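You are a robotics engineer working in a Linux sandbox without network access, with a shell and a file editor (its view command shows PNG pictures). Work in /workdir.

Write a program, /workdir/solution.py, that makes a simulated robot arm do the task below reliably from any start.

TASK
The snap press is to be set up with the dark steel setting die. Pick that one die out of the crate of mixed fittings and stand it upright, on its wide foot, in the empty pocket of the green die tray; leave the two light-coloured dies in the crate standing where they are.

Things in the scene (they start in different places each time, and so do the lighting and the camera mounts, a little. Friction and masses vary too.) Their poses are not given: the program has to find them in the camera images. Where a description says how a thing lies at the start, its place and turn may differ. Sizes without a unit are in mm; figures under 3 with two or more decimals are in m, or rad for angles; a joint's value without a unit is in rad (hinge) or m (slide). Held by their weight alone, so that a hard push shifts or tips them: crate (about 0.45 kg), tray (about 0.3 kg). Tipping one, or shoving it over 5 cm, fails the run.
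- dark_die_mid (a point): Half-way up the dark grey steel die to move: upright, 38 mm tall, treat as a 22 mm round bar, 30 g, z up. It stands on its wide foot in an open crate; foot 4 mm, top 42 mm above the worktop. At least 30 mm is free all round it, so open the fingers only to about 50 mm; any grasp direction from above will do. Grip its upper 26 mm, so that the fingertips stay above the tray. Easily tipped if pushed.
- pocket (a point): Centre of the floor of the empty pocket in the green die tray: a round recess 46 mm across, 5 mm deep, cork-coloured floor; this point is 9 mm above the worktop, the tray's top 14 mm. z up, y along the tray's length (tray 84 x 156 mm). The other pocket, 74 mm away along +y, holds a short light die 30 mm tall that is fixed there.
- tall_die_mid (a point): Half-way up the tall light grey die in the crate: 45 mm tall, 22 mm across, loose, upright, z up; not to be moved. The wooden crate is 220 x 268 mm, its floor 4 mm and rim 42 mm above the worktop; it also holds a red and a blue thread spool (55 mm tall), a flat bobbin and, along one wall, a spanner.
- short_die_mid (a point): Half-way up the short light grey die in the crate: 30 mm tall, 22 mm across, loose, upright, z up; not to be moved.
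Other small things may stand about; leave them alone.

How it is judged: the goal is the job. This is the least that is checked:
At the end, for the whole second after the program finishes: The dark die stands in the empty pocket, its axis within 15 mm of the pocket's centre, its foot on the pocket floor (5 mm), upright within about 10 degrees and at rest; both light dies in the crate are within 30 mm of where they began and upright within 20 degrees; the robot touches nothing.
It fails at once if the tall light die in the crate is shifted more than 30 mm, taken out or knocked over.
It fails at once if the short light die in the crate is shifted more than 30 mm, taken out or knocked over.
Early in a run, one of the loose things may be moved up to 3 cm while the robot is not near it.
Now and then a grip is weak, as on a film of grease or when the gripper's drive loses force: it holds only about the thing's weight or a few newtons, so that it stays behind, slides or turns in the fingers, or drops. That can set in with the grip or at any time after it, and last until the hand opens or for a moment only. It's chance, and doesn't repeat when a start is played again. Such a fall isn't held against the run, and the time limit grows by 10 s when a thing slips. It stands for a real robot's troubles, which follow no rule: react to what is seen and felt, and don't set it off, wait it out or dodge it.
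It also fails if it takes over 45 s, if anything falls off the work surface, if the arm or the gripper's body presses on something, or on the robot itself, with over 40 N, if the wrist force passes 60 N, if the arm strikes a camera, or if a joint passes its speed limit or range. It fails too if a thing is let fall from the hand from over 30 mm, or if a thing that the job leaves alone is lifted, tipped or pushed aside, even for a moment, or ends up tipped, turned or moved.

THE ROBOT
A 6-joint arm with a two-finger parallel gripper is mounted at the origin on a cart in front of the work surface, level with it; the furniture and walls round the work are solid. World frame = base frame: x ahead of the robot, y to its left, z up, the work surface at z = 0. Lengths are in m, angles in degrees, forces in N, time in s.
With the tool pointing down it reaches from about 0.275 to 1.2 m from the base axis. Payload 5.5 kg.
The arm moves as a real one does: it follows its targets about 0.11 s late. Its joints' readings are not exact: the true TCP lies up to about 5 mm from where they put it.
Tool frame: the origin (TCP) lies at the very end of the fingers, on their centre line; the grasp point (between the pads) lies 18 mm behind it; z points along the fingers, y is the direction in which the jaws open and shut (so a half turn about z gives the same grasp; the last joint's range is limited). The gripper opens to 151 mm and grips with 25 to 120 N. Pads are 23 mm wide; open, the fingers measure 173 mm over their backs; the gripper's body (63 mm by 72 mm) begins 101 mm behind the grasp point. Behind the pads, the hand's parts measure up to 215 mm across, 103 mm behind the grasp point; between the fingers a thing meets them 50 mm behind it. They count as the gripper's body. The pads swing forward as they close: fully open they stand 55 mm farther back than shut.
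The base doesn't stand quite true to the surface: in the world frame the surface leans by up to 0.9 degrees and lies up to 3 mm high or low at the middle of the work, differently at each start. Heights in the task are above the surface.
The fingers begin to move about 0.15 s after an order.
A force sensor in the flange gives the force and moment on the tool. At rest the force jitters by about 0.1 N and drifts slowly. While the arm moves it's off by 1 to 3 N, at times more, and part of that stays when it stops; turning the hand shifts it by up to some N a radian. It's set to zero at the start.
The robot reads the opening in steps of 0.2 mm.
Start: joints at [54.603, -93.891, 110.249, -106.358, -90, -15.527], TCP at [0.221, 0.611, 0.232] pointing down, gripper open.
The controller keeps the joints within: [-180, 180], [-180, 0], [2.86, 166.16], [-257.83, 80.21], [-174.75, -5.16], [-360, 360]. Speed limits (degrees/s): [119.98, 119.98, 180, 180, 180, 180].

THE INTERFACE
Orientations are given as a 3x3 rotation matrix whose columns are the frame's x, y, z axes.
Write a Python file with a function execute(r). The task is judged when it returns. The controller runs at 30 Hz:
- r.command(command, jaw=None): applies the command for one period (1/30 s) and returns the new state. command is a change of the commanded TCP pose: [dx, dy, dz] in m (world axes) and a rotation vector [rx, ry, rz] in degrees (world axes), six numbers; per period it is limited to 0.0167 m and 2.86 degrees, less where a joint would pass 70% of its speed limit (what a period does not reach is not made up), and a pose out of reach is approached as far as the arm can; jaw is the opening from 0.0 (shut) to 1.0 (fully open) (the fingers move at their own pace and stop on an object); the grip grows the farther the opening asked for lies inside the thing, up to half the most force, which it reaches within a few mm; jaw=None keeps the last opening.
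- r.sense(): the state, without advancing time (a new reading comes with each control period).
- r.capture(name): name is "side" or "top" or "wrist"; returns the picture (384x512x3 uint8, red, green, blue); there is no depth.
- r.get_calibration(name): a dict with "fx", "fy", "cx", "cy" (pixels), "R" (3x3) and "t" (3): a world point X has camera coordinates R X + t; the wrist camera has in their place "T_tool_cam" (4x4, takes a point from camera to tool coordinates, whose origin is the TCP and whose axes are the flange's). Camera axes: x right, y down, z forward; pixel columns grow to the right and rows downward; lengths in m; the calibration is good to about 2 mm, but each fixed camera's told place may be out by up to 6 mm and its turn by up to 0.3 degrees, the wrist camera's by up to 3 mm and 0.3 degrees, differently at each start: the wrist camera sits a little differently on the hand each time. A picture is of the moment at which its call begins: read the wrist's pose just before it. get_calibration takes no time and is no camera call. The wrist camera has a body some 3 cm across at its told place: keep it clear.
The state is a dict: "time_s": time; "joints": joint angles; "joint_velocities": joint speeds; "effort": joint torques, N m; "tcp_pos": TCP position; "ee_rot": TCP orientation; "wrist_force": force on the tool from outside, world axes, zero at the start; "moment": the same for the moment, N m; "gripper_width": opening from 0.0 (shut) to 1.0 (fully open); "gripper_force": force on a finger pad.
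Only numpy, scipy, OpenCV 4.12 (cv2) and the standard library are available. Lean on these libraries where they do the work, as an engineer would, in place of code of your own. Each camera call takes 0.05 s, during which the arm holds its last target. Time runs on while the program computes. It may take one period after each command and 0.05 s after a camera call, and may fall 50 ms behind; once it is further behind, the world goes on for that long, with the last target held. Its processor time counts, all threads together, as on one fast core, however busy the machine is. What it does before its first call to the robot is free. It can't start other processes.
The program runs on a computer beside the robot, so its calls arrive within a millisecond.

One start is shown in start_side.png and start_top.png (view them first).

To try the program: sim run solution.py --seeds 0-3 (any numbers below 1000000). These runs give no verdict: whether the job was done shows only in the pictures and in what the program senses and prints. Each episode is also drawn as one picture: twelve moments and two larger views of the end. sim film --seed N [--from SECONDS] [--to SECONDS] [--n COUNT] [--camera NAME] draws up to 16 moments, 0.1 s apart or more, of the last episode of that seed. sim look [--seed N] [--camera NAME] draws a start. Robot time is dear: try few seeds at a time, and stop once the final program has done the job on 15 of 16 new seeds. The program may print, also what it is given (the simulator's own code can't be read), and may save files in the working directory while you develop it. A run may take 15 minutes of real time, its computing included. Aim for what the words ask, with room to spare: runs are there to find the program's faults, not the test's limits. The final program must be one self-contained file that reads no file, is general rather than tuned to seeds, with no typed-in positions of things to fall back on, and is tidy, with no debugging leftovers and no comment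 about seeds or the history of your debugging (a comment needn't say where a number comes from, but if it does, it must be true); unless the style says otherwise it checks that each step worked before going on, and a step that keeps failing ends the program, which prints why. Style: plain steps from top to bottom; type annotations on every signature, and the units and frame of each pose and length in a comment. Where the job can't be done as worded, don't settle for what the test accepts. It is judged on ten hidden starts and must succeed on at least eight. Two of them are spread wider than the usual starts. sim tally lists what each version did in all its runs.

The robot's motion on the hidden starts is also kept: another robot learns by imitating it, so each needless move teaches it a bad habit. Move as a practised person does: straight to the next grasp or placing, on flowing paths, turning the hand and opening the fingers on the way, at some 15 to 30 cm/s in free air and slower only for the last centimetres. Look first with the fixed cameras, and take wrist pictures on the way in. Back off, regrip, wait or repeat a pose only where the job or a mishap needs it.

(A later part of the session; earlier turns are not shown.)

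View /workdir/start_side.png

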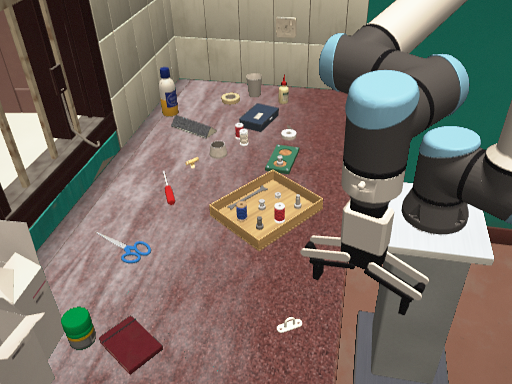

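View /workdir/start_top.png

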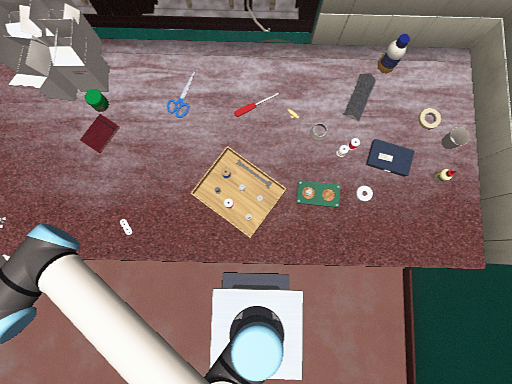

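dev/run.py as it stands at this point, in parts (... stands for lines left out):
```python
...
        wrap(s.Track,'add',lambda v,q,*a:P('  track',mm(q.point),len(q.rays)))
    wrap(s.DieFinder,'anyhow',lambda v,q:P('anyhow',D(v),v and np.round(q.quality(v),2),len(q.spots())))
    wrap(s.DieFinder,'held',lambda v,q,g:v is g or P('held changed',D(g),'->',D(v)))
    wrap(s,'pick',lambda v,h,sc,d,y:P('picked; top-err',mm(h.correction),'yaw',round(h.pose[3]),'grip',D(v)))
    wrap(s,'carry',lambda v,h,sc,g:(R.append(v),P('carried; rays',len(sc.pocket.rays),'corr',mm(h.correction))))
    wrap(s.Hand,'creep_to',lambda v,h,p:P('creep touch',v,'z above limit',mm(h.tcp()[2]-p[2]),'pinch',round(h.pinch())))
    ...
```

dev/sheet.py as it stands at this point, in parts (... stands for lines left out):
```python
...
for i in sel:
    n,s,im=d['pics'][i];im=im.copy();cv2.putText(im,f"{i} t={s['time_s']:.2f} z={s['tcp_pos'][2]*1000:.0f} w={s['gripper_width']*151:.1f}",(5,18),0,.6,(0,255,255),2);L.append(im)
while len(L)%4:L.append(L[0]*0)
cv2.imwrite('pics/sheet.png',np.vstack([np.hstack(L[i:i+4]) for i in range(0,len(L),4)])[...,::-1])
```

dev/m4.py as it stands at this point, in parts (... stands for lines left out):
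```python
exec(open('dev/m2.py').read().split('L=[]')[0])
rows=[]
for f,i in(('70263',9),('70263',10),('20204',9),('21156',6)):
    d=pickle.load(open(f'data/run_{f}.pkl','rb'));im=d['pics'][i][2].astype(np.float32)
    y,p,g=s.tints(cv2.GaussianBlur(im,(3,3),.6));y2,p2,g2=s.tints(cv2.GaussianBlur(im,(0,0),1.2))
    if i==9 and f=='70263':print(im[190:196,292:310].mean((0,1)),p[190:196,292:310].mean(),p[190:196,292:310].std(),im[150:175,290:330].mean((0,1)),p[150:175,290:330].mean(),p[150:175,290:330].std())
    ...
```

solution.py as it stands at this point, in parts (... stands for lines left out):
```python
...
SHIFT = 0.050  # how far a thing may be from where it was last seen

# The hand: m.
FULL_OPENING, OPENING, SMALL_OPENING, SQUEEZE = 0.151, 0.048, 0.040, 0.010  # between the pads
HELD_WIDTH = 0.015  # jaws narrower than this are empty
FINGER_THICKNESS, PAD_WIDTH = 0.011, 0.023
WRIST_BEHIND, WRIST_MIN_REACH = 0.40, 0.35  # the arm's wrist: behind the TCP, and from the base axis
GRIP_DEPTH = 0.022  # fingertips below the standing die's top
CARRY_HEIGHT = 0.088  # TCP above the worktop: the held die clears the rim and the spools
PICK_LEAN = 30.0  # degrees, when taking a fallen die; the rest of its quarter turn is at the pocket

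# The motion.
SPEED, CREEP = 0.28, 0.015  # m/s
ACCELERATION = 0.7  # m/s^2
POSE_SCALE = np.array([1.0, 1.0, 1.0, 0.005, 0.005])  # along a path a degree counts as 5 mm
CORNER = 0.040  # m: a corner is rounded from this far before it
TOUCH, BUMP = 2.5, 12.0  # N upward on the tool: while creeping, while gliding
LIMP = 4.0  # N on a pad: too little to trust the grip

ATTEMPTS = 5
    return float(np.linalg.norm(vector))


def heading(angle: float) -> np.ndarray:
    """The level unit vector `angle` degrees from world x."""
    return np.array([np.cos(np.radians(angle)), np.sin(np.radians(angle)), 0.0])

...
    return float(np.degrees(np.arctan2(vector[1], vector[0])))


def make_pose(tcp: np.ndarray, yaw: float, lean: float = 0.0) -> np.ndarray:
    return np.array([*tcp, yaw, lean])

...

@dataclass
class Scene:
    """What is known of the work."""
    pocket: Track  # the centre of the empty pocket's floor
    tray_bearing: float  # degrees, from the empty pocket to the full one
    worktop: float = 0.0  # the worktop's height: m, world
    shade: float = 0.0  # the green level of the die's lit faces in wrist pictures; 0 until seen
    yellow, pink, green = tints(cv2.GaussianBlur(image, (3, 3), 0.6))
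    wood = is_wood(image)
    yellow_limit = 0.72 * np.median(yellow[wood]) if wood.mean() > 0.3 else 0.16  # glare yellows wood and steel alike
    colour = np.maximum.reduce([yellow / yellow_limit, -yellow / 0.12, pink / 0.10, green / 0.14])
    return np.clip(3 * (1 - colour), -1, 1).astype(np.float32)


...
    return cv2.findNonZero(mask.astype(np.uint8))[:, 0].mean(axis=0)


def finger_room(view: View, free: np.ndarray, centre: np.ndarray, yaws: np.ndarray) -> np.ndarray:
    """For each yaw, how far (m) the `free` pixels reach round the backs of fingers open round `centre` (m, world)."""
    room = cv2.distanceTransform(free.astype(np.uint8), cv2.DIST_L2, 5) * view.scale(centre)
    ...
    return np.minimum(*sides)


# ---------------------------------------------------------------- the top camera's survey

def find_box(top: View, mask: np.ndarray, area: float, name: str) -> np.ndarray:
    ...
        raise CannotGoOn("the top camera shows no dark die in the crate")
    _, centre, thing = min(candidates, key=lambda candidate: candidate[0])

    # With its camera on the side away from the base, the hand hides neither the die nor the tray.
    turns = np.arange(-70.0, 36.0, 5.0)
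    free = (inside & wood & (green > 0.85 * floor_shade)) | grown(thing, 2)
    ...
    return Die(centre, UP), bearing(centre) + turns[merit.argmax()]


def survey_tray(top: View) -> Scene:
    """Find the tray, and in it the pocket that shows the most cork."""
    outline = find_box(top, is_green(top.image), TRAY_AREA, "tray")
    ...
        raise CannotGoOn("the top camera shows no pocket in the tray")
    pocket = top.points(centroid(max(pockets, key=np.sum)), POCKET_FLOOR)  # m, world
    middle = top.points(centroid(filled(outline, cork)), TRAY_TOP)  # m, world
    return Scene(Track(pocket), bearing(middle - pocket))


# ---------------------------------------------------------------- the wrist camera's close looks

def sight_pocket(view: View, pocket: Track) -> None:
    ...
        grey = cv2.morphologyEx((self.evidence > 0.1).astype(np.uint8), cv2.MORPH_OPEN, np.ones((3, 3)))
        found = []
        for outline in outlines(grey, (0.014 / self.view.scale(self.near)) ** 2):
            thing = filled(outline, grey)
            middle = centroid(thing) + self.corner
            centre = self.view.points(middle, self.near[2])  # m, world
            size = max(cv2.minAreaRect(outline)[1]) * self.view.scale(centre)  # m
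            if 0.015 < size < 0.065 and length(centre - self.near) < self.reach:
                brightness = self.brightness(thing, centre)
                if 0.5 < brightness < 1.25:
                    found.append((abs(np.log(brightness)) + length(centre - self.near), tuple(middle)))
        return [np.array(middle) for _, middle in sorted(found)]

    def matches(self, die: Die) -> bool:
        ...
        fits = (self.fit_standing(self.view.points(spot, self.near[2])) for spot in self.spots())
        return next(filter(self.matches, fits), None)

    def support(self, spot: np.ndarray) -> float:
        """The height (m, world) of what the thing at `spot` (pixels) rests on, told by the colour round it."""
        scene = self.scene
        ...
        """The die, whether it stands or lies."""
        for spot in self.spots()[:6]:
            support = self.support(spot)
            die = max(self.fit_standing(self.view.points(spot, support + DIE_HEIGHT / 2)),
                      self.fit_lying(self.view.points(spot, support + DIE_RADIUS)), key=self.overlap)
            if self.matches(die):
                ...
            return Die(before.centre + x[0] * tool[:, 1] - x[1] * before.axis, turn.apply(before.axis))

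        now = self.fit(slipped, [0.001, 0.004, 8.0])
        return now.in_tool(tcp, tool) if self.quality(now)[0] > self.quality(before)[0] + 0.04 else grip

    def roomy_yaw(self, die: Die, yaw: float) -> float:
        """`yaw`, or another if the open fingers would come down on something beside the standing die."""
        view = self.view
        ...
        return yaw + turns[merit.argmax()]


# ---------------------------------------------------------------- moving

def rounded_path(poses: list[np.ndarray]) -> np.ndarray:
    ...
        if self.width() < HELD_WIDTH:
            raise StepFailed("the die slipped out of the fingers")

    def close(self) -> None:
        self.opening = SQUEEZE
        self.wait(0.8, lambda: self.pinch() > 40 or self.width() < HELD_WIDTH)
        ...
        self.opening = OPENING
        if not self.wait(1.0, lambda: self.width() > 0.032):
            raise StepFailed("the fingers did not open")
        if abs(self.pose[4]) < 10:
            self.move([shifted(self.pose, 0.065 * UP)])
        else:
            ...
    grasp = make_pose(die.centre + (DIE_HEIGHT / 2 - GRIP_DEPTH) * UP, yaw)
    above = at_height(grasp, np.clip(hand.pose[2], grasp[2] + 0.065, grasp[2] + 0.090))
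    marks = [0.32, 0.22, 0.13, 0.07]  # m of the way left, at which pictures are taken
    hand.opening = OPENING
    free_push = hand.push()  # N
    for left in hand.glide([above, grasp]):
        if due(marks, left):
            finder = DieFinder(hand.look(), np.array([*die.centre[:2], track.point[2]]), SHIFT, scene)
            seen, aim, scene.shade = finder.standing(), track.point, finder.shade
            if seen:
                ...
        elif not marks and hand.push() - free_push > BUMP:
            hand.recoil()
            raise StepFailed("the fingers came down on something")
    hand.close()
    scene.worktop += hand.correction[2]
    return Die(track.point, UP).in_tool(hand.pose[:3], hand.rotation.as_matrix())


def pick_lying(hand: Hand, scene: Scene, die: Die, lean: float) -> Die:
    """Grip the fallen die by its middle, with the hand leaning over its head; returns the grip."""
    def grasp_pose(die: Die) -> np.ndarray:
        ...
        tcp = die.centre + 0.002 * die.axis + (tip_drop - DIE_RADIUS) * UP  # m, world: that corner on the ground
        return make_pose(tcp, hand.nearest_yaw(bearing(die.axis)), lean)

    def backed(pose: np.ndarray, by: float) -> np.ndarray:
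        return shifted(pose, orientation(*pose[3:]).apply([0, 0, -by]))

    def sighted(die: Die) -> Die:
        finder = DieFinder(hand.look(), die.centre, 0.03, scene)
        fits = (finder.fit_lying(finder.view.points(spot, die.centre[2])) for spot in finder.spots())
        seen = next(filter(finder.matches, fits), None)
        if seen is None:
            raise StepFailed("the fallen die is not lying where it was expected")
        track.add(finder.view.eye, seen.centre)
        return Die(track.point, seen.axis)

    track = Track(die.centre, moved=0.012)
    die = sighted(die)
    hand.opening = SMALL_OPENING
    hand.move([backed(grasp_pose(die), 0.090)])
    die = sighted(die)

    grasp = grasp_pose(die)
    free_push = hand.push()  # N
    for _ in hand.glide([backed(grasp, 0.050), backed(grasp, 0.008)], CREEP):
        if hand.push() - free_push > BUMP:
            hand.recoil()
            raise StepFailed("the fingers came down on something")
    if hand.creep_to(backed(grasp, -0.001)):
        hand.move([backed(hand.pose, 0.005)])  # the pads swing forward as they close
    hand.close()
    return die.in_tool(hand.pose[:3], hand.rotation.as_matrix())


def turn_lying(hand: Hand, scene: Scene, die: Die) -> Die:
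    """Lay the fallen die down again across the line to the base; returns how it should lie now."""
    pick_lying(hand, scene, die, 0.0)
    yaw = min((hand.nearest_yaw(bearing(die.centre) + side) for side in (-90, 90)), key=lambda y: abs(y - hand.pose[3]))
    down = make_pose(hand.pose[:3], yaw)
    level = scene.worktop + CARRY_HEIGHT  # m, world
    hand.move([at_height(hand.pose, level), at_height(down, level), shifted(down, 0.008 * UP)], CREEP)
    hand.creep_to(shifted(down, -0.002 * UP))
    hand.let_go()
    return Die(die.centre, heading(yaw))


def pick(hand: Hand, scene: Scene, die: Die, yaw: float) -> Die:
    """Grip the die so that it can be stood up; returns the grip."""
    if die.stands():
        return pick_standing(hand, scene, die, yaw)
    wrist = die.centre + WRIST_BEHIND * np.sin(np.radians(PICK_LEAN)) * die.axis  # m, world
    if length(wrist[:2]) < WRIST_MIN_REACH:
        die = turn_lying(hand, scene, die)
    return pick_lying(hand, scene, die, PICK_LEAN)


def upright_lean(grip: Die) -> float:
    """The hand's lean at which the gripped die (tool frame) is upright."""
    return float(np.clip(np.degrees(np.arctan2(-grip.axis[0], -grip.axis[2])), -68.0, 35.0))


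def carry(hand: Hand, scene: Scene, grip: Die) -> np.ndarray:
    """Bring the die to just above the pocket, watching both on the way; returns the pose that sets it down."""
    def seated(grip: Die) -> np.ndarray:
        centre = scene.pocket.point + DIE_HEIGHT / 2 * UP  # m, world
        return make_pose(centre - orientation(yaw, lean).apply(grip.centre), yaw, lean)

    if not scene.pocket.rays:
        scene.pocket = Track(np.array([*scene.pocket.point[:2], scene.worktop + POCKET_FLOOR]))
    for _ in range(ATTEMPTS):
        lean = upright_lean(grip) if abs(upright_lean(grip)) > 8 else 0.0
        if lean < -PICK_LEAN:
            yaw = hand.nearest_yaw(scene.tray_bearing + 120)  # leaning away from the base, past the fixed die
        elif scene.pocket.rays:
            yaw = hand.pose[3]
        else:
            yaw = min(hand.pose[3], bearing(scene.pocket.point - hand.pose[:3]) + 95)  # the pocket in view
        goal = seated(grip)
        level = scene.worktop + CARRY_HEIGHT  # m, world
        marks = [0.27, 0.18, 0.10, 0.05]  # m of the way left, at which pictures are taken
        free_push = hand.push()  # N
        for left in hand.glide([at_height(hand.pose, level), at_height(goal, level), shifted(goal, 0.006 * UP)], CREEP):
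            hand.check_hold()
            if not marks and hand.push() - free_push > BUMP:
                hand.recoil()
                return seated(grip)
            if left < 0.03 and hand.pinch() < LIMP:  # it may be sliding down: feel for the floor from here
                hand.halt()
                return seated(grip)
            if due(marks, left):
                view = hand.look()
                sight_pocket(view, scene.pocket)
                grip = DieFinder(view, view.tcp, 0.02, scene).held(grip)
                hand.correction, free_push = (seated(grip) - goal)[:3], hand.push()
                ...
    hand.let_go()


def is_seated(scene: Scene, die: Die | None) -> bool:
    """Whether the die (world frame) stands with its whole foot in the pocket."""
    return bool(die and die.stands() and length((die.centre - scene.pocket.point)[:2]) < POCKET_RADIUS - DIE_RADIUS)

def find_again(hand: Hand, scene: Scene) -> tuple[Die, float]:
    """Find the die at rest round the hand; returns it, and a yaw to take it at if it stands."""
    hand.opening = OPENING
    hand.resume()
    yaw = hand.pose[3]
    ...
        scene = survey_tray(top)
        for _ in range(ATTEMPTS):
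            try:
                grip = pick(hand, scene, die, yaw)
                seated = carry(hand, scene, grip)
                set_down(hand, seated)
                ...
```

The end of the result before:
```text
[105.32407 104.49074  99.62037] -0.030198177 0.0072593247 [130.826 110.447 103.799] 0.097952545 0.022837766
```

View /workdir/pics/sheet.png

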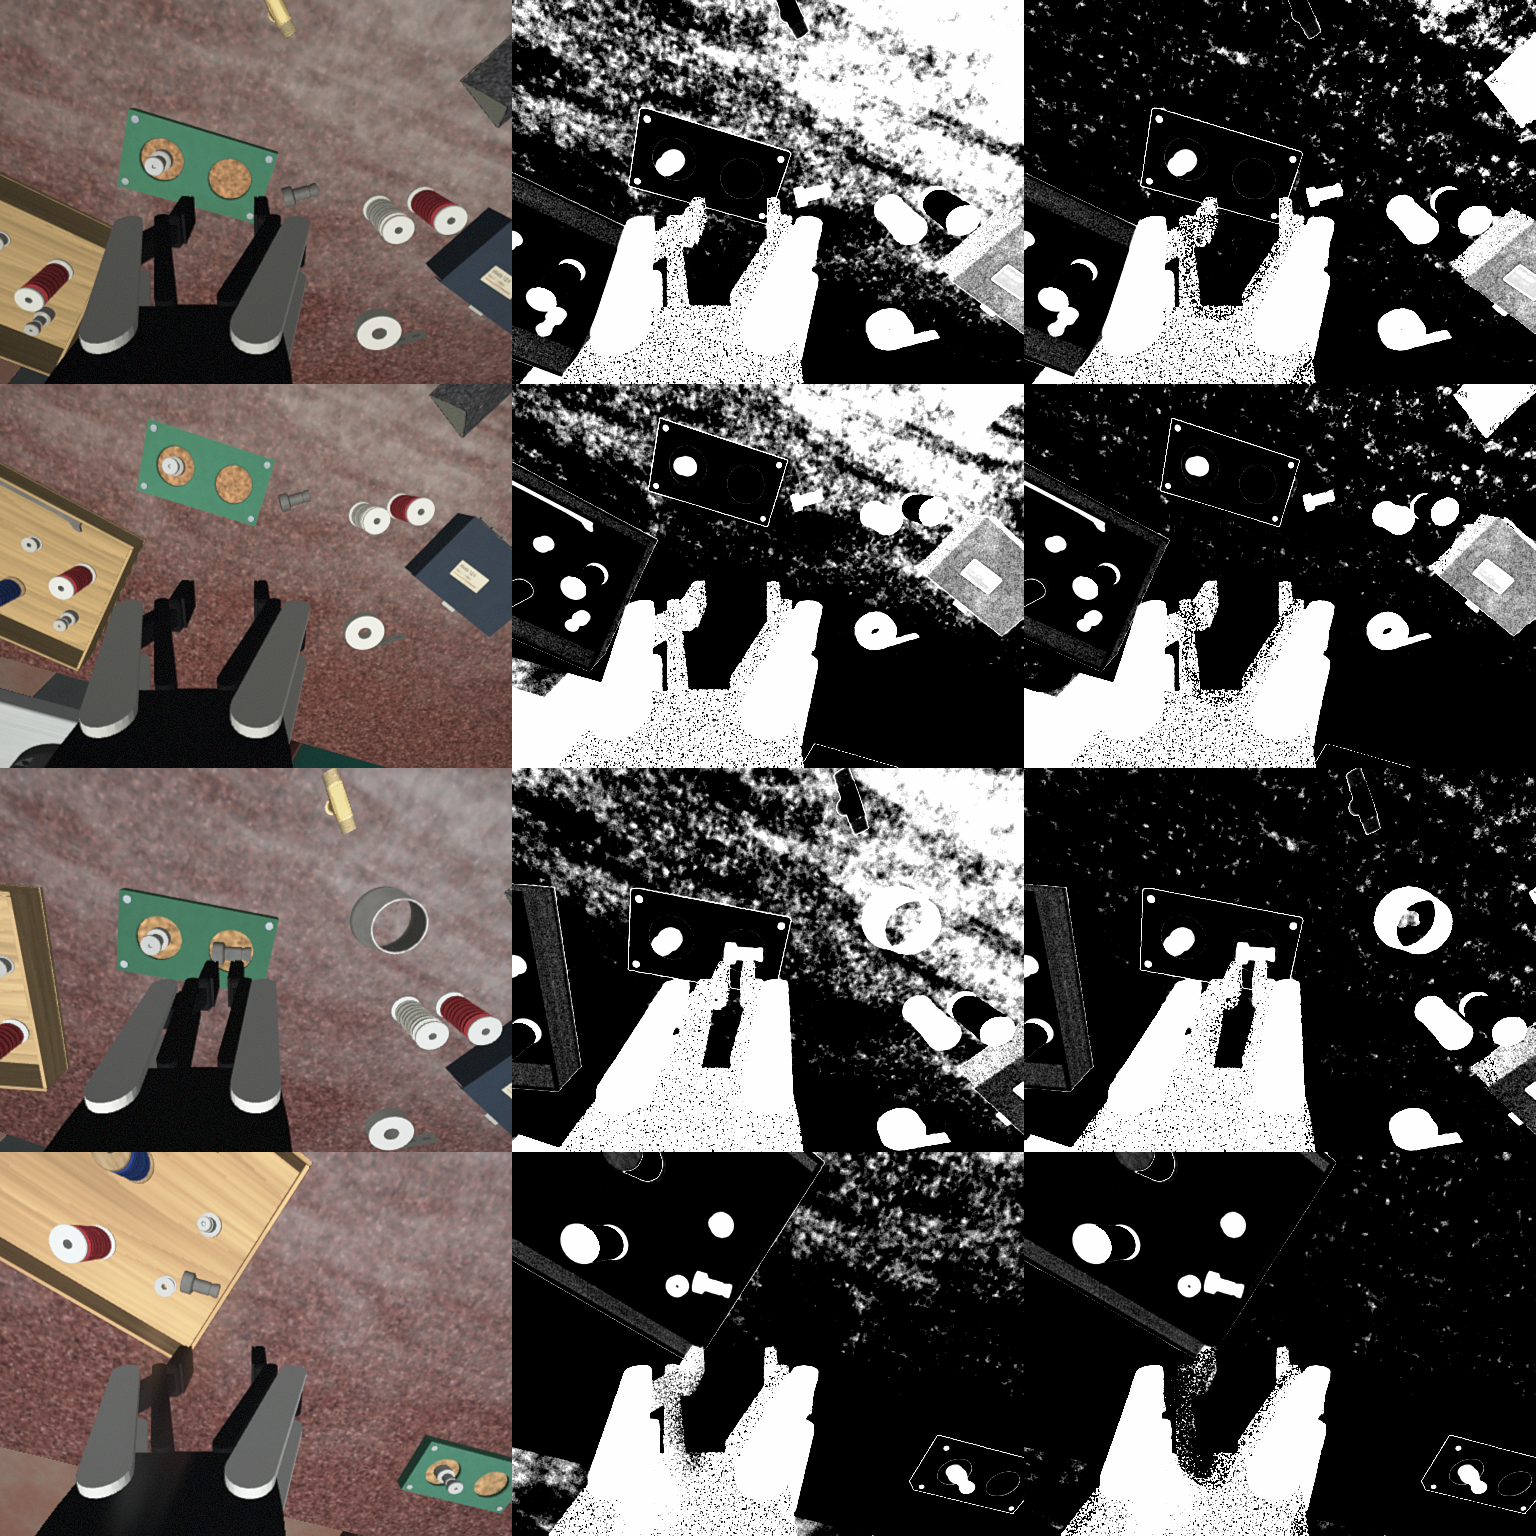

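```bash
cd /workdir; cp solution.py dev/v2.py; python3 - <<'E'
t=open('solution.py').read()
def rep(a,b):
    global t
    assert t.count(a)==1,(t.count(a),a)
    t=t.replace(a,b)
def sub(a,b,new):
    global t
    i=t.index(a);j=t.index(b,i) if b else len(t);t=t[:i]+new+t[j:]
rep("FULL_OPENING, OPENING, SMALL_OPENING, SQUEEZE = 0.151, 0.048, 0.040, 0.010  # between the pads",
    "FULL_OPENING, OPENING, SQUEEZE = 0.151, 0.048, 0.010  # between the pads\nPLAY = 0.018  # how much wider than a fallen die the fingers open")
rep("FINGER_THICKNESS, PAD_WIDTH = 0.011, 0.023\n","FINGER_THICKNESS, PAD_WIDTH = 0.011, 0.023\nPAD_GIVE = 0.00007  # m/N: the opening reads smaller the harder the fingers press\n")
rep("0.28, 0.015  # m/s","0.28, 0.018  # m/s")
rep("LIMP = 4.0","LIMP = 6.0")
rep('''    """What is known of the work."""
''','''    """What is known of the work."""
    top: View  # as it was at the start
''')
rep("return Scene(Track(pocket)","return Scene(top, Track(pocket)")
rep('''    colour = np.maximum.reduce([yellow / yellow_limit, -yellow / 0.12, pink / 0.10, green / 0.14])
''','''    pink_around = cv2.medianBlur(np.clip(400 * pink, 0, 255).astype(np.uint8), 51) / 400  # the worktop has pale streaks
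    pink_limit = np.where(pink_around > 0.025, np.clip(0.55 * pink_around, 0.03, 0.10), 0.10)
    colour = np.maximum.reduce([yellow / yellow_limit, -yellow / 0.12, pink / pink_limit, green / 0.14])
''')
sub("def finger_room(","# ---------------------------------------------------------------- the top",'''class Room:
    """How far the free ground reaches round each place in a picture."""

    def __init__(self, view: View, free: np.ndarray, corner: np.ndarray = np.zeros(2)) -> None:
        """`free` is a mask of the part of the picture that begins at the pixel `corner`."""
        self.view, self.corner = view, corner
        self.distances = cv2.distanceTransform(free.astype(np.uint8), cv2.DIST_L2, 5)  # pixels

    def at(self, point: np.ndarray) -> float:
        """The free radius (m) round `point` (m, world)."""
        pixel = self.view.pixels(point) - self.corner
        return float(cv2.getRectSubPix(self.distances, (1, 1), tuple(pixel))[0, 0]) * self.view.scale(point)

    def behind_fingers(self, centre: np.ndarray, yaw: float, opening: float) -> float:
        """The free radius (m) at the backs of fingers that stand `opening` (m) apart round `centre` (m, world)."""
        back = (opening / 2 + FINGER_THICKNESS) * heading(yaw + 90)
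        return min(self.at(centre + back), self.at(centre - back))

    def best_yaw(self, centre: np.ndarray, handy: float, turns: range, enough: float) -> float:
        """Of the yaws `turns` from `handy`, a near one with `enough` room (m) round `centre` (m, world), or the most."""
        return handy + max(turns, key=lambda turn: min(self.behind_fingers(centre, handy + turn, OPENING), enough)
                           - 0.0001 * abs(turn))


''')
sub("    # With its camera on the side away","def survey_tray",'''    room = Room(top, (inside & wood & (green > 0.85 * floor_shade)) | grown(thing, 2))
    # With its camera on the side away from the base, the hand hides neither the die nor the tray.
    return Die(centre, UP), room.best_yaw(centre, bearing(centre), range(-70, 36, 5), 0.025)


''')
rep('''# ---------------------------------------------------------------- the wrist camera's''','''def clear_spot(scene: Scene) -> np.ndarray:
    """A bare place on the worktop (m, world), beside the tray and as far from the base as the pocket or more."""
    image = cv2.GaussianBlur(scene.top.image, (5, 5), 1.2)
    yellow, pink, _ = tints(image)
    room = Room(scene.top, (pink > 0.02) & (pink < 0.7) & (yellow < 0.14))
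    pocket = np.array([*scene.pocket.point[:2], scene.worktop])  # m, world
    spots = [pocket + way * heading(angle) for way in (0.13, 0.16, 0.19, 0.22) for angle in range(0, 360, 15)]
    return max((spot for spot in spots if spot[0] > WRIST_MIN_REACH + 0.07),
               key=lambda spot: min(room.at(spot), 0.10) - 0.1 * length(spot - pocket) - 0.1 * abs(spot[0] - 0.5))


# ---------------------------------------------------------------- the wrist camera's''')
t=t.replace("beside the tray and as far from the base as the pocket or more","near the tray and in easy reach")
rep('''            thing = filled(outline, grey)
            middle = centroid(thing) + self.corner
            centre = self.view.points(middle, self.near[2])  # m, world
            size''','''            centre = self.view.points(outline.mean(axis=0) + self.corner, self.near[2])  # m, world
            size''')
rep('''                brightness = self.brightness(thing, centre)
''','''                thing = filled(outline, grey)
                brightness = self.brightness(thing, centre)
''')
rep("length(centre - self.near), tuple(middle)))","length(centre - self.near),\n                                  tuple(centroid(thing) + self.corner)))")
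sub("    def support(","            die = max(self.fit_standing",'''    def ground(self, point: np.ndarray) -> str:
        """What the thing at `point` (m, world) rests on, told by the colour round it."""
        if length((point - self.scene.pocket.point)[:2]) < 0.6 * POCKET_RADIUS:
            return "pocket"
        around, _ = self.view.patch(point, 0.022)
        if is_green(around).mean() > 0.3:
            return "tray"
        return "crate" if is_wood(around).mean() > 0.4 else "worktop"

    def anyhow(self) -> Die | None:
        """The die, whether it stands or lies."""
        pocket, worktop = self.scene.pocket.point[2], self.scene.worktop  # m, world
        heights = {"pocket": pocket, "tray": pocket + TRAY_TOP - POCKET_FLOOR,
                   "crate": worktop + CRATE_FLOOR, "worktop": worktop}
        for spot in self.spots()[:6]:
            support = heights[self.ground(self.view.points(spot, self.near[2]))]
''')
rep("if self.quality(now)[0] > self.quality(before)[0] + 0.04 else grip","if self.quality(now)[0] > max(self.quality(before)[0] + 0.04, 0.6) else grip")
sub("    def roomy_yaw","# ---------------------------------------------------------------- moving",'''    def room(self, die: Die) -> Room:
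        """The free ground round the die (world frame); what the die and the hand hide counts as free."""
        view = self.view
        grey = cv2.morphologyEx(((self.evidence > 0) | (self.level < 0.3 * self.shade)).astype(np.uint8),
                                cv2.MORPH_OPEN, np.ones((3, 3)))
        parts = cv2.connectedComponents(grown(grey, 2).astype(np.uint8))[1]
        fingers = view.tcp + np.array([[0, -0.03, -0.015], [0, 0.03, -0.015]]) @ view.tool.T  # m, world
        own = view.pixels(np.vstack([die.centre, fingers])) - self.corner
        hidden = np.isin(parts, ndimage.map_coordinates(parts, own.T[::-1], order=0)) & (parts > 0)

        wood, green, pink = is_wood(self.image), is_green(self.image), tints(self.image)[1]
        worktop = (grey == 0) & ~wood & ~green & (pink > 0) & (pink < 0.7)
        ground = self.ground(die.centre)
        if ground == "crate":
            free = wood & (self.level > 0.8 * self.shade)  # the walls are in shade
        else:
            free = worktop if ground == "worktop" else worktop | green | wood
        return Room(view, cv2.morphologyEx((free | hidden).astype(np.uint8), cv2.MORPH_CLOSE, np.ones((7, 7))), self.corner)

    def roomy_yaw(self, die: Die, yaw: float) -> float:
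        """`yaw`, or another if the open fingers would come down on something beside the standing die."""
        room = self.room(die)
        if room.behind_fingers(die.centre, yaw, OPENING) > 0.003:
            return yaw
        return room.best_yaw(die.centre, yaw, range(-90, 91, 10), 0.020)


''')
sub("    def wait(","    def glide",'''    def wait(self, seconds: float, until: Callable[[], bool] | None = None) -> bool:
        """Hold still for `seconds`, or `until` something is so; tells whether it came to be."""
        for _ in range(round(seconds / PERIOD)):
            self.step(self.pose)
            if until and until():
                return True
        return False

''')
sub("    def close(","        if abs(self.pose[4]) < 10:",'''    def close(self, size: float) -> None:
        """Grip, and check that what is in the fingers is `size` (m) wide."""
        self.opening = SQUEEZE
        for _ in range(round(0.8 / PERIOD)):
            before = self.width()  # m
            self.step(self.pose)
            if self.pinch() > 40 or size + 0.002 > self.width() > before - 0.0003:
                break
        gripped = self.width() + PAD_GIVE * self.pinch()  # m
        if abs(gripped - size) > 0.003:
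            raise StepFailed(f"the fingers closed on {gripped * 1000:.0f} mm, not on the die alone")

    def open(self, opening: float) -> None:
        """Start to open to `opening` (m), and wait until the pads are well clear of what they held."""
        clear = min(self.width() + 0.013, opening - 0.002)  # m
        self.opening = opening
        if not self.wait(1.0, lambda: self.width() > clear):
            raise CannotGoOn("the fingers do not open")

    def withdraw(self) -> None:
        """Draw the open fingers back along their length, and up to about the carrying height."""
''')
rep('''    hand.close()
    scene.worktop''','''    hand.close(2 * DIE_RADIUS)
    scene.worktop''')
sub("def pick_lying","def upright_lean",'''def backed(pose: np.ndarray, by: float) -> np.ndarray:
    """The pose drawn back along the fingers by so many m."""
    return shifted(pose, orientation(*pose[3:]).apply([0, 0, -by]))


def sight_lying(hand: Hand, scene: Scene, track: Track) -> tuple[Die, Room]:
    """Take a closer look at the fallen die, adding it to the track of its centre; returns it and the room round it."""
    finder = DieFinder(hand.look(), track.point, SHIFT, scene)
    fits = (finder.fit_lying(finder.view.points(spot, track.point[2])) for spot in finder.spots())
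    seen = next(filter(finder.matches, fits), None)
    if seen is None:
        raise StepFailed("the fallen die is not lying where it was expected")
    track.add(finder.view.eye, seen.centre)
    return Die(track.point, seen.axis), finder.room(seen)


def low_grasp(hand: Hand, centre: np.ndarray, yaw: float, lean: float) -> np.ndarray:
    """The pose round a fallen die at `centre` (m, world) with the fingertips' lowest corner at the ground."""
    corner_drop = PAD_WIDTH / 2 * np.sin(np.radians(lean))  # m below the TCP
    return make_pose(centre + (corner_drop - DIE_RADIUS) * UP, hand.nearest_yaw(yaw), lean)


def grip_low(hand: Hand, grasp: np.ndarray, size: float) -> None:
    """Go in along the fingers to the pose `grasp`, feeling for the ground, and close on `size` (m)."""
    hand.opening = size + PLAY
    for left in hand.glide([backed(grasp, 0.085), backed(grasp, 0.008)], CREEP):
        if left > 0.055:
            free_push = hand.push()  # N
        elif hand.push() - free_push > BUMP:
            hand.recoil()
            raise StepFailed("the fingers came down on something")
    if hand.creep_to(grasp):
        hand.move([backed(hand.pose, 0.004)])  # the pads swing forward as they close
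    hand.close(size)


def lay_aside(hand: Hand, scene: Scene, die: Die, room: Room) -> Die:
    """Take a cramped fallen die from straight above and lay it on a bare spot; returns how it should lie."""
    across = heading(bearing(die.axis) + 90)
    options = [(die.centre, bearing(die.axis), 2 * DIE_RADIUS)]  # grasp centre (m, world), yaw, size (m)
    options += [(die.centre + side * across, bearing(across), DIE_HEIGHT) for side in (-0.006, 0.006)]  # by its ends
    centre, yaw, size = max(options, key=lambda o: min(room.behind_fingers(o[0], o[1], o[2] + PLAY), 0.015))
    if room.behind_fingers(centre, yaw, size + PLAY) < 0.003:
        raise CannotGoOn("the fallen die lies too close to other things to be gripped")
    yaw = hand.pose[3] + (yaw - hand.pose[3] + 90) % 180 - 90  # a half turn gives the same grasp
    grip_low(hand, low_grasp(hand, centre, yaw, 0.0), size)

    spot = clear_spot(scene)  # m, world
    off_outward = (bearing(die.axis) - bearing(spot) + 180) % 360 - 180  # degrees
    turn = np.clip(off_outward, -90, 90) - off_outward  # degrees: the head must not point at the base
    down = make_pose(spot, hand.nearest_yaw(hand.pose[3] + turn))
    level = scene.worktop + CARRY_HEIGHT  # m, world
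    for _ in hand.glide([at_height(hand.pose, level), at_height(down, level), shifted(down, 0.014 * UP)], CREEP):
        hand.check_hold()
    hand.creep_to(shifted(down, -0.008 * UP))
    hand.open(size + PLAY)
    hand.withdraw()
    return Die(spot + DIE_RADIUS * UP, heading(bearing(die.axis) + turn))


def pick_lying(hand: Hand, scene: Scene, die: Die) -> Die:
    """Grip the fallen die by its middle, with the hand leaning over its head; returns the grip."""
    track = Track(die.centre, moved=0.012)
    die, room = sight_lying(hand, scene, track)
    wrist = die.centre + WRIST_BEHIND * np.sin(np.radians(PICK_LEAN)) * die.axis  # m, world
    cramped = (room.behind_fingers(die.centre, bearing(die.axis), 2 * DIE_RADIUS + PLAY) < 0.003
               or room.at(die.centre + 0.035 * die.axis) < 0.018)
    if cramped or length(wrist[:2]) < WRIST_MIN_REACH:
        track = Track(lay_aside(hand, scene, die, room).centre, moved=0.012)
        die, _ = sight_lying(hand, scene, track)

    hand.opening = 2 * DIE_RADIUS + PLAY
    hand.move([backed(low_grasp(hand, die.centre, bearing(die.axis), PICK_LEAN), 0.090)])
    die, _ = sight_lying(hand, scene, track)
    grip_low(hand, low_grasp(hand, die.centre + 0.002 * die.axis, bearing(die.axis), PICK_LEAN), 2 * DIE_RADIUS)
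    return die.in_tool(hand.pose[:3], hand.rotation.as_matrix())


def grip_afresh(hand: Hand, grasp: np.ndarray) -> None:
    """Put the barely lifted die back where it was taken, at the pose `grasp`, and close on it anew."""
    hand.wait(0.1)
    hand.creep_to(grasp)
    hand.open(2 * DIE_RADIUS + PLAY)
    hand.move([grasp])
    hand.close(2 * DIE_RADIUS)


''')
rep("Die:\n    \"\"\"Take a cramped fallen die from straight above and lay it on a bare spot; returns how it should lie.","np.ndarray:\n    \"\"\"Take a cramped fallen die from straight above and lay it on a bare spot; returns its centre (m, world).")
rep("return Die(spot + DIE_RADIUS * UP, heading(bearing(die.axis) + turn))","return spot + DIE_RADIUS * UP")
rep("lay_aside(hand, scene, die, room).centre","lay_aside(hand, scene, die, room)")
sub("def carry(","def is_seated",'''def placing_turn(hand: Hand, scene: Scene, grip: Die) -> tuple[float, float]:
    """The yaw and lean at which to set the gripped die (tool frame) down."""
    lean = upright_lean(grip) if abs(upright_lean(grip)) > 8 else 0.0
    if lean < -PICK_LEAN:
        return hand.nearest_yaw(scene.tray_bearing + 120), lean  # leaning away from the base, past the fixed die
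    if scene.pocket.rays:
        return hand.pose[3], lean
    return min(hand.pose[3], bearing(scene.pocket.point - hand.pose[:3]) + 95), lean  # the pocket stays in view


def seating_pose(scene: Scene, grip: Die, yaw: float, lean: float) -> np.ndarray:
    """The pose at which the gripped die (tool frame) stands in the middle of the pocket."""
    centre = scene.pocket.point + DIE_HEIGHT / 2 * UP  # m, world
    return make_pose(centre - orientation(yaw, lean).apply(grip.centre), yaw, lean)


def carry(hand: Hand, scene: Scene, grip: Die) -> np.ndarray:
    """Bring the die to just above the pocket, watching both on the way; returns the pose that seats it."""
    if not scene.pocket.rays:
        scene.pocket = Track(np.array([*scene.pocket.point[:2], scene.worktop + POCKET_FLOOR]))
    grasp, braked = hand.pose, False
    level = scene.worktop + CARRY_HEIGHT  # m, world
    for _ in range(ATTEMPTS):
        yaw, lean = placing_turn(hand, scene, grip)
        seated = planned = seating_pose(scene, grip, yaw, lean)
        marks = [0.27, 0.18, 0.10, 0.05]  # m of the way left, at which pictures are taken
        for left in hand.glide([at_height(hand.pose, level), at_height(planned, level), shifted(planned, 0.006 * UP)], CREEP):
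            hand.check_hold()
            limp = hand.pinch() < LIMP
            if limp and length(hand.tcp() - grasp[:3]) < 0.015:
                print("The grip went limp: gripping afresh.")
                grip_afresh(hand, grasp)
                break
            if limp and left < 0.03:  # it may be sliding down: feel for the floor from here
                hand.halt()
                return seated
            if limp and not braked:  # should it drop, it drops straight and does not roll away
                hand.halt()
                braked = True
                break
            if due(marks, left):
                view = hand.look()
                sight_pocket(view, scene.pocket)
                grip = DieFinder(view, view.tcp, 0.02, scene).held(grip)
                seated = seating_pose(scene, grip, yaw, lean)
                hand.correction, free_push = (seated - planned)[:3], hand.push()  # m, world; N
                if abs(upright_lean(grip) - lean) > 14:  # it has turned in the fingers
                    hand.halt()
                    break
                if not marks and not scene.pocket.rays:  # the hand hides the pocket: look from aside
                    hand.halt()
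                    hand.move([at_height(shifted(hand.pose, -0.05 * heading(yaw)), level + 0.03)])
                    sight_pocket(hand.look(), scene.pocket)
                    break
            elif not marks and hand.push() - free_push > BUMP:
                hand.recoil()
                return seated
        else:
            return seated
    raise CannotGoOn("the die could not be brought over the pocket")


def set_down(hand: Hand, seated: np.ndarray) -> None:
    """Lower the die until it touches (a little past the pose `seated` if the grip is too weak to tell), and leave it."""
    hand.creep_to(shifted(seated, -0.005 * UP))
    hand.open(OPENING)
    hand.withdraw()


''')
rep("grip = pick(hand, scene, die, yaw)","grip = pick_standing(hand, scene, die, yaw) if die.stands() else pick_lying(hand, scene, die)")
rep('''    for left in hand.glide([backed(grasp, 0.085), backed(grasp, 0.008)], CREEP):
        if left > 0.055:
            free_push = hand.push()  # N''','''    free_push = hand.push()  # N
    for left in hand.glide([backed(grasp, 0.085), backed(grasp, 0.008)], CREEP):
        if left > 0.055:
            free_push = hand.push()''')
rep('''    hand.opening = OPENING
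    hand.resume()''','''    hand.opening = max(hand.opening, OPENING)
    hand.resume()''')
open('solution.py','w').write(t)
r=open('dev/run.py').read()
r=r.replace("    wrap(s,'pick',lambda v,h,sc,d,y:","    wrap(s,'pick_lying',lambda v,*a:P('picked lying',D(v)));wrap(s,'lay_aside',lambda v,*a:P('laid aside',mm(v)));wrap(s,'sight_lying',lambda v,*a:P('sight',D(v[0])))\n    wrap(s,'pick_standing',lambda v,h,sc,d,y:")
open('dev/run.py','w').write(r)
E
cat > dev/m5.py <<'E'
exec(open('dev/m2.py').read().split('L=[]')[0])
import time
T=[]
for f in sorted(glob.glob('data/run*')):
    d=pickle.load(open(f,'rb'))
    top=s.View(F(d,0),'top');die,yaw=s.survey_crate(top);sc=s.survey_tray(top);o=[]
    for i in range(1,5):
        v=s.View(F(d,i),'wrist');t=time.process_time();q=s.DieFinder(v,die.centre,.05,sc);sc.shade=q.shade;k=q.standing();o.append(k and round(q.quality(k)[0],2));t=time.process_time()-t
    sp=s.clear_spot(sc);rm=q.room(k).behind_fingers(k.centre,s.bearing(v.tool[:,0]),.048)
    print(f[9:-4],o,round(t*1000),'ms room',round(rm*1000),'yaw',round(yaw),round(s.bearing(v.tool[:,0])))
    im=top.image.copy();cv2.circle(im,tuple(top.pixels(sp).astype(int)),20,(0,255,255));T.append(im[90:290,130:420])
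cv2.imwrite('pics/sheet.png',np.vstack([np.hstack(T[i:i+6]) for i in range(0,24,6)])[...,::-1].astype(np.uint8))
for f,i in(('70263',9),('70263',10),('21156',6),('93587',7),('16953',6),('53950',10),('20204',10)):
    d=pickle.load(open(f'data/run_{f}.pkl','rb'));top=s.View(F(d,0),'top');die,yaw=s.survey_crate(top);sc=s.survey_tray(top)
    sc.shade=s.DieFinder(s.View(F(d,4),'wrist'),die.centre,.05,sc).shade;sc.worktop=.005
    v=s.View(F(d,i),'wrist');t=time.process_time();k=s.DieFinder(v,np.array([*v.tcp[:2],.025]),.45,sc).anyhow();t=time.process_time()-t
    if not k:print(f,i,None);continue
    q=s.DieFinder(v,k.centre,.05,sc);rm=q.room(k);b=s.bearing(k.axis);ac=s.heading(b+90)
    print(f,i,round(t,2),k.axis.round(1),q.ground(k.centre),np.round(np.array([rm.behind_fingers(k.centre,b,.04),rm.at(k.centre+.035*k.axis)]+[rm.behind_fingers(k.centre+x*ac,b+90,.056) for x in(-.006,.006)])*1000))
E
python3 dev/m5.py
```

View /workdir/pics/sheet.png

```text
10923 [0.85, 0.88, 0.91, 0.91] 7 ms room 13 yaw 25 26
12512 [0.9, 0.96, 0.99, 0.98] 7 ms room 35 yaw 18 20
16953 [0.94, 0.94, 0.95, 0.96] 8 ms room 27 yaw 25 26
20182 [0.9, 0.92, 0.94, 0.95] 7 ms room 32 yaw 45 45
20204 [0.89, 0.91, 0.94, 0.92] 6 ms room 39 yaw 26 27
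21156 [0.89, 0.92, 0.95, 0.93] 6 ms room 17 yaw 35 36
30677 [0.93, 0.95, 0.96, 0.97] 6 ms room 24 yaw 29 30
3097 [0.93, 0.95, 0.95, 0.96] 7 ms room 24 yaw 49 50
38770 [0.92, 0.94, 0.95, 0.95] 7 ms room 21 yaw 29 30
43119 [0.96, 0.98, 0.98, 0.98] 7 ms room 18 yaw -14 -12
48804 [0.82, 0.88, 0.93, 0.93] 7 ms room 29 yaw 32 33
50363 [0.97, 0.99, 0.99, 0.99] 7 ms room 22 yaw -45 -43
53950 [0.97, 0.97, 0.97, 0.98] 7 ms room 15 yaw -18 -17
598 [0.94, 0.98, 0.98, 0.99] 7 ms room 17 yaw 36 36
60832 [0.88, 0.88, 0.87, 0.94] 7 ms room 15 yaw 52 53
63302 [0.72, 0.78, 0.85, 0.9] 8 ms room 19 yaw 50 55
64658 [0.84, 0.86, 0.86, 0.89] 6 ms room 24 yaw 26 27
70263 [0.92, 0.94, 0.96, 0.97] 7 ms room 36 yaw 20 21
86874 [0.79, 0.85, 0.89, 0.91] 13 ms room 21 yaw 63 63
88222 [0.84, 0.88, 0.93, 0.93] 6 ms room 26 yaw -16 -14
90967 [0.94, 0.97, 0.98, 0.98] 6 ms room 28 yaw -17 -15
9125 [0.88, 0.87, 0.92, 0.9] 7 ms room 38 yaw 22 23
91885 [0.88, 0.97, 0.98, 0.94] 6 ms room 31 yaw -39 -37
93587 [0.93, 0.97, 0.97, 0.97] 7 ms room 32 yaw -4 -2
70263 9 0.03 [ 0.6 -0.8  0. ] worktop [21. 40. 15.  3.]
70263 10 0.03 [ 0.6 -0.8  0. ] worktop [22. 42.  9.  3.]
21156 6 0.04 [ 0. -1.  0.] crate [19.  0.  0.  0.]
93587 7 0.04 [1.  0.1 0. ] crate [ 0. 11.  6. 17.]
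16953 6 0.03 [0.1 1.  0. ] crate [21. 32.  6.  5.]
53950 10 0.03 [-0.1  1.   0. ] worktop [10. 50. 23. 20.]
20204 10 0.04 [ 0.4 -0.9  0. ] crate [0. 0. 0. 0.]
```

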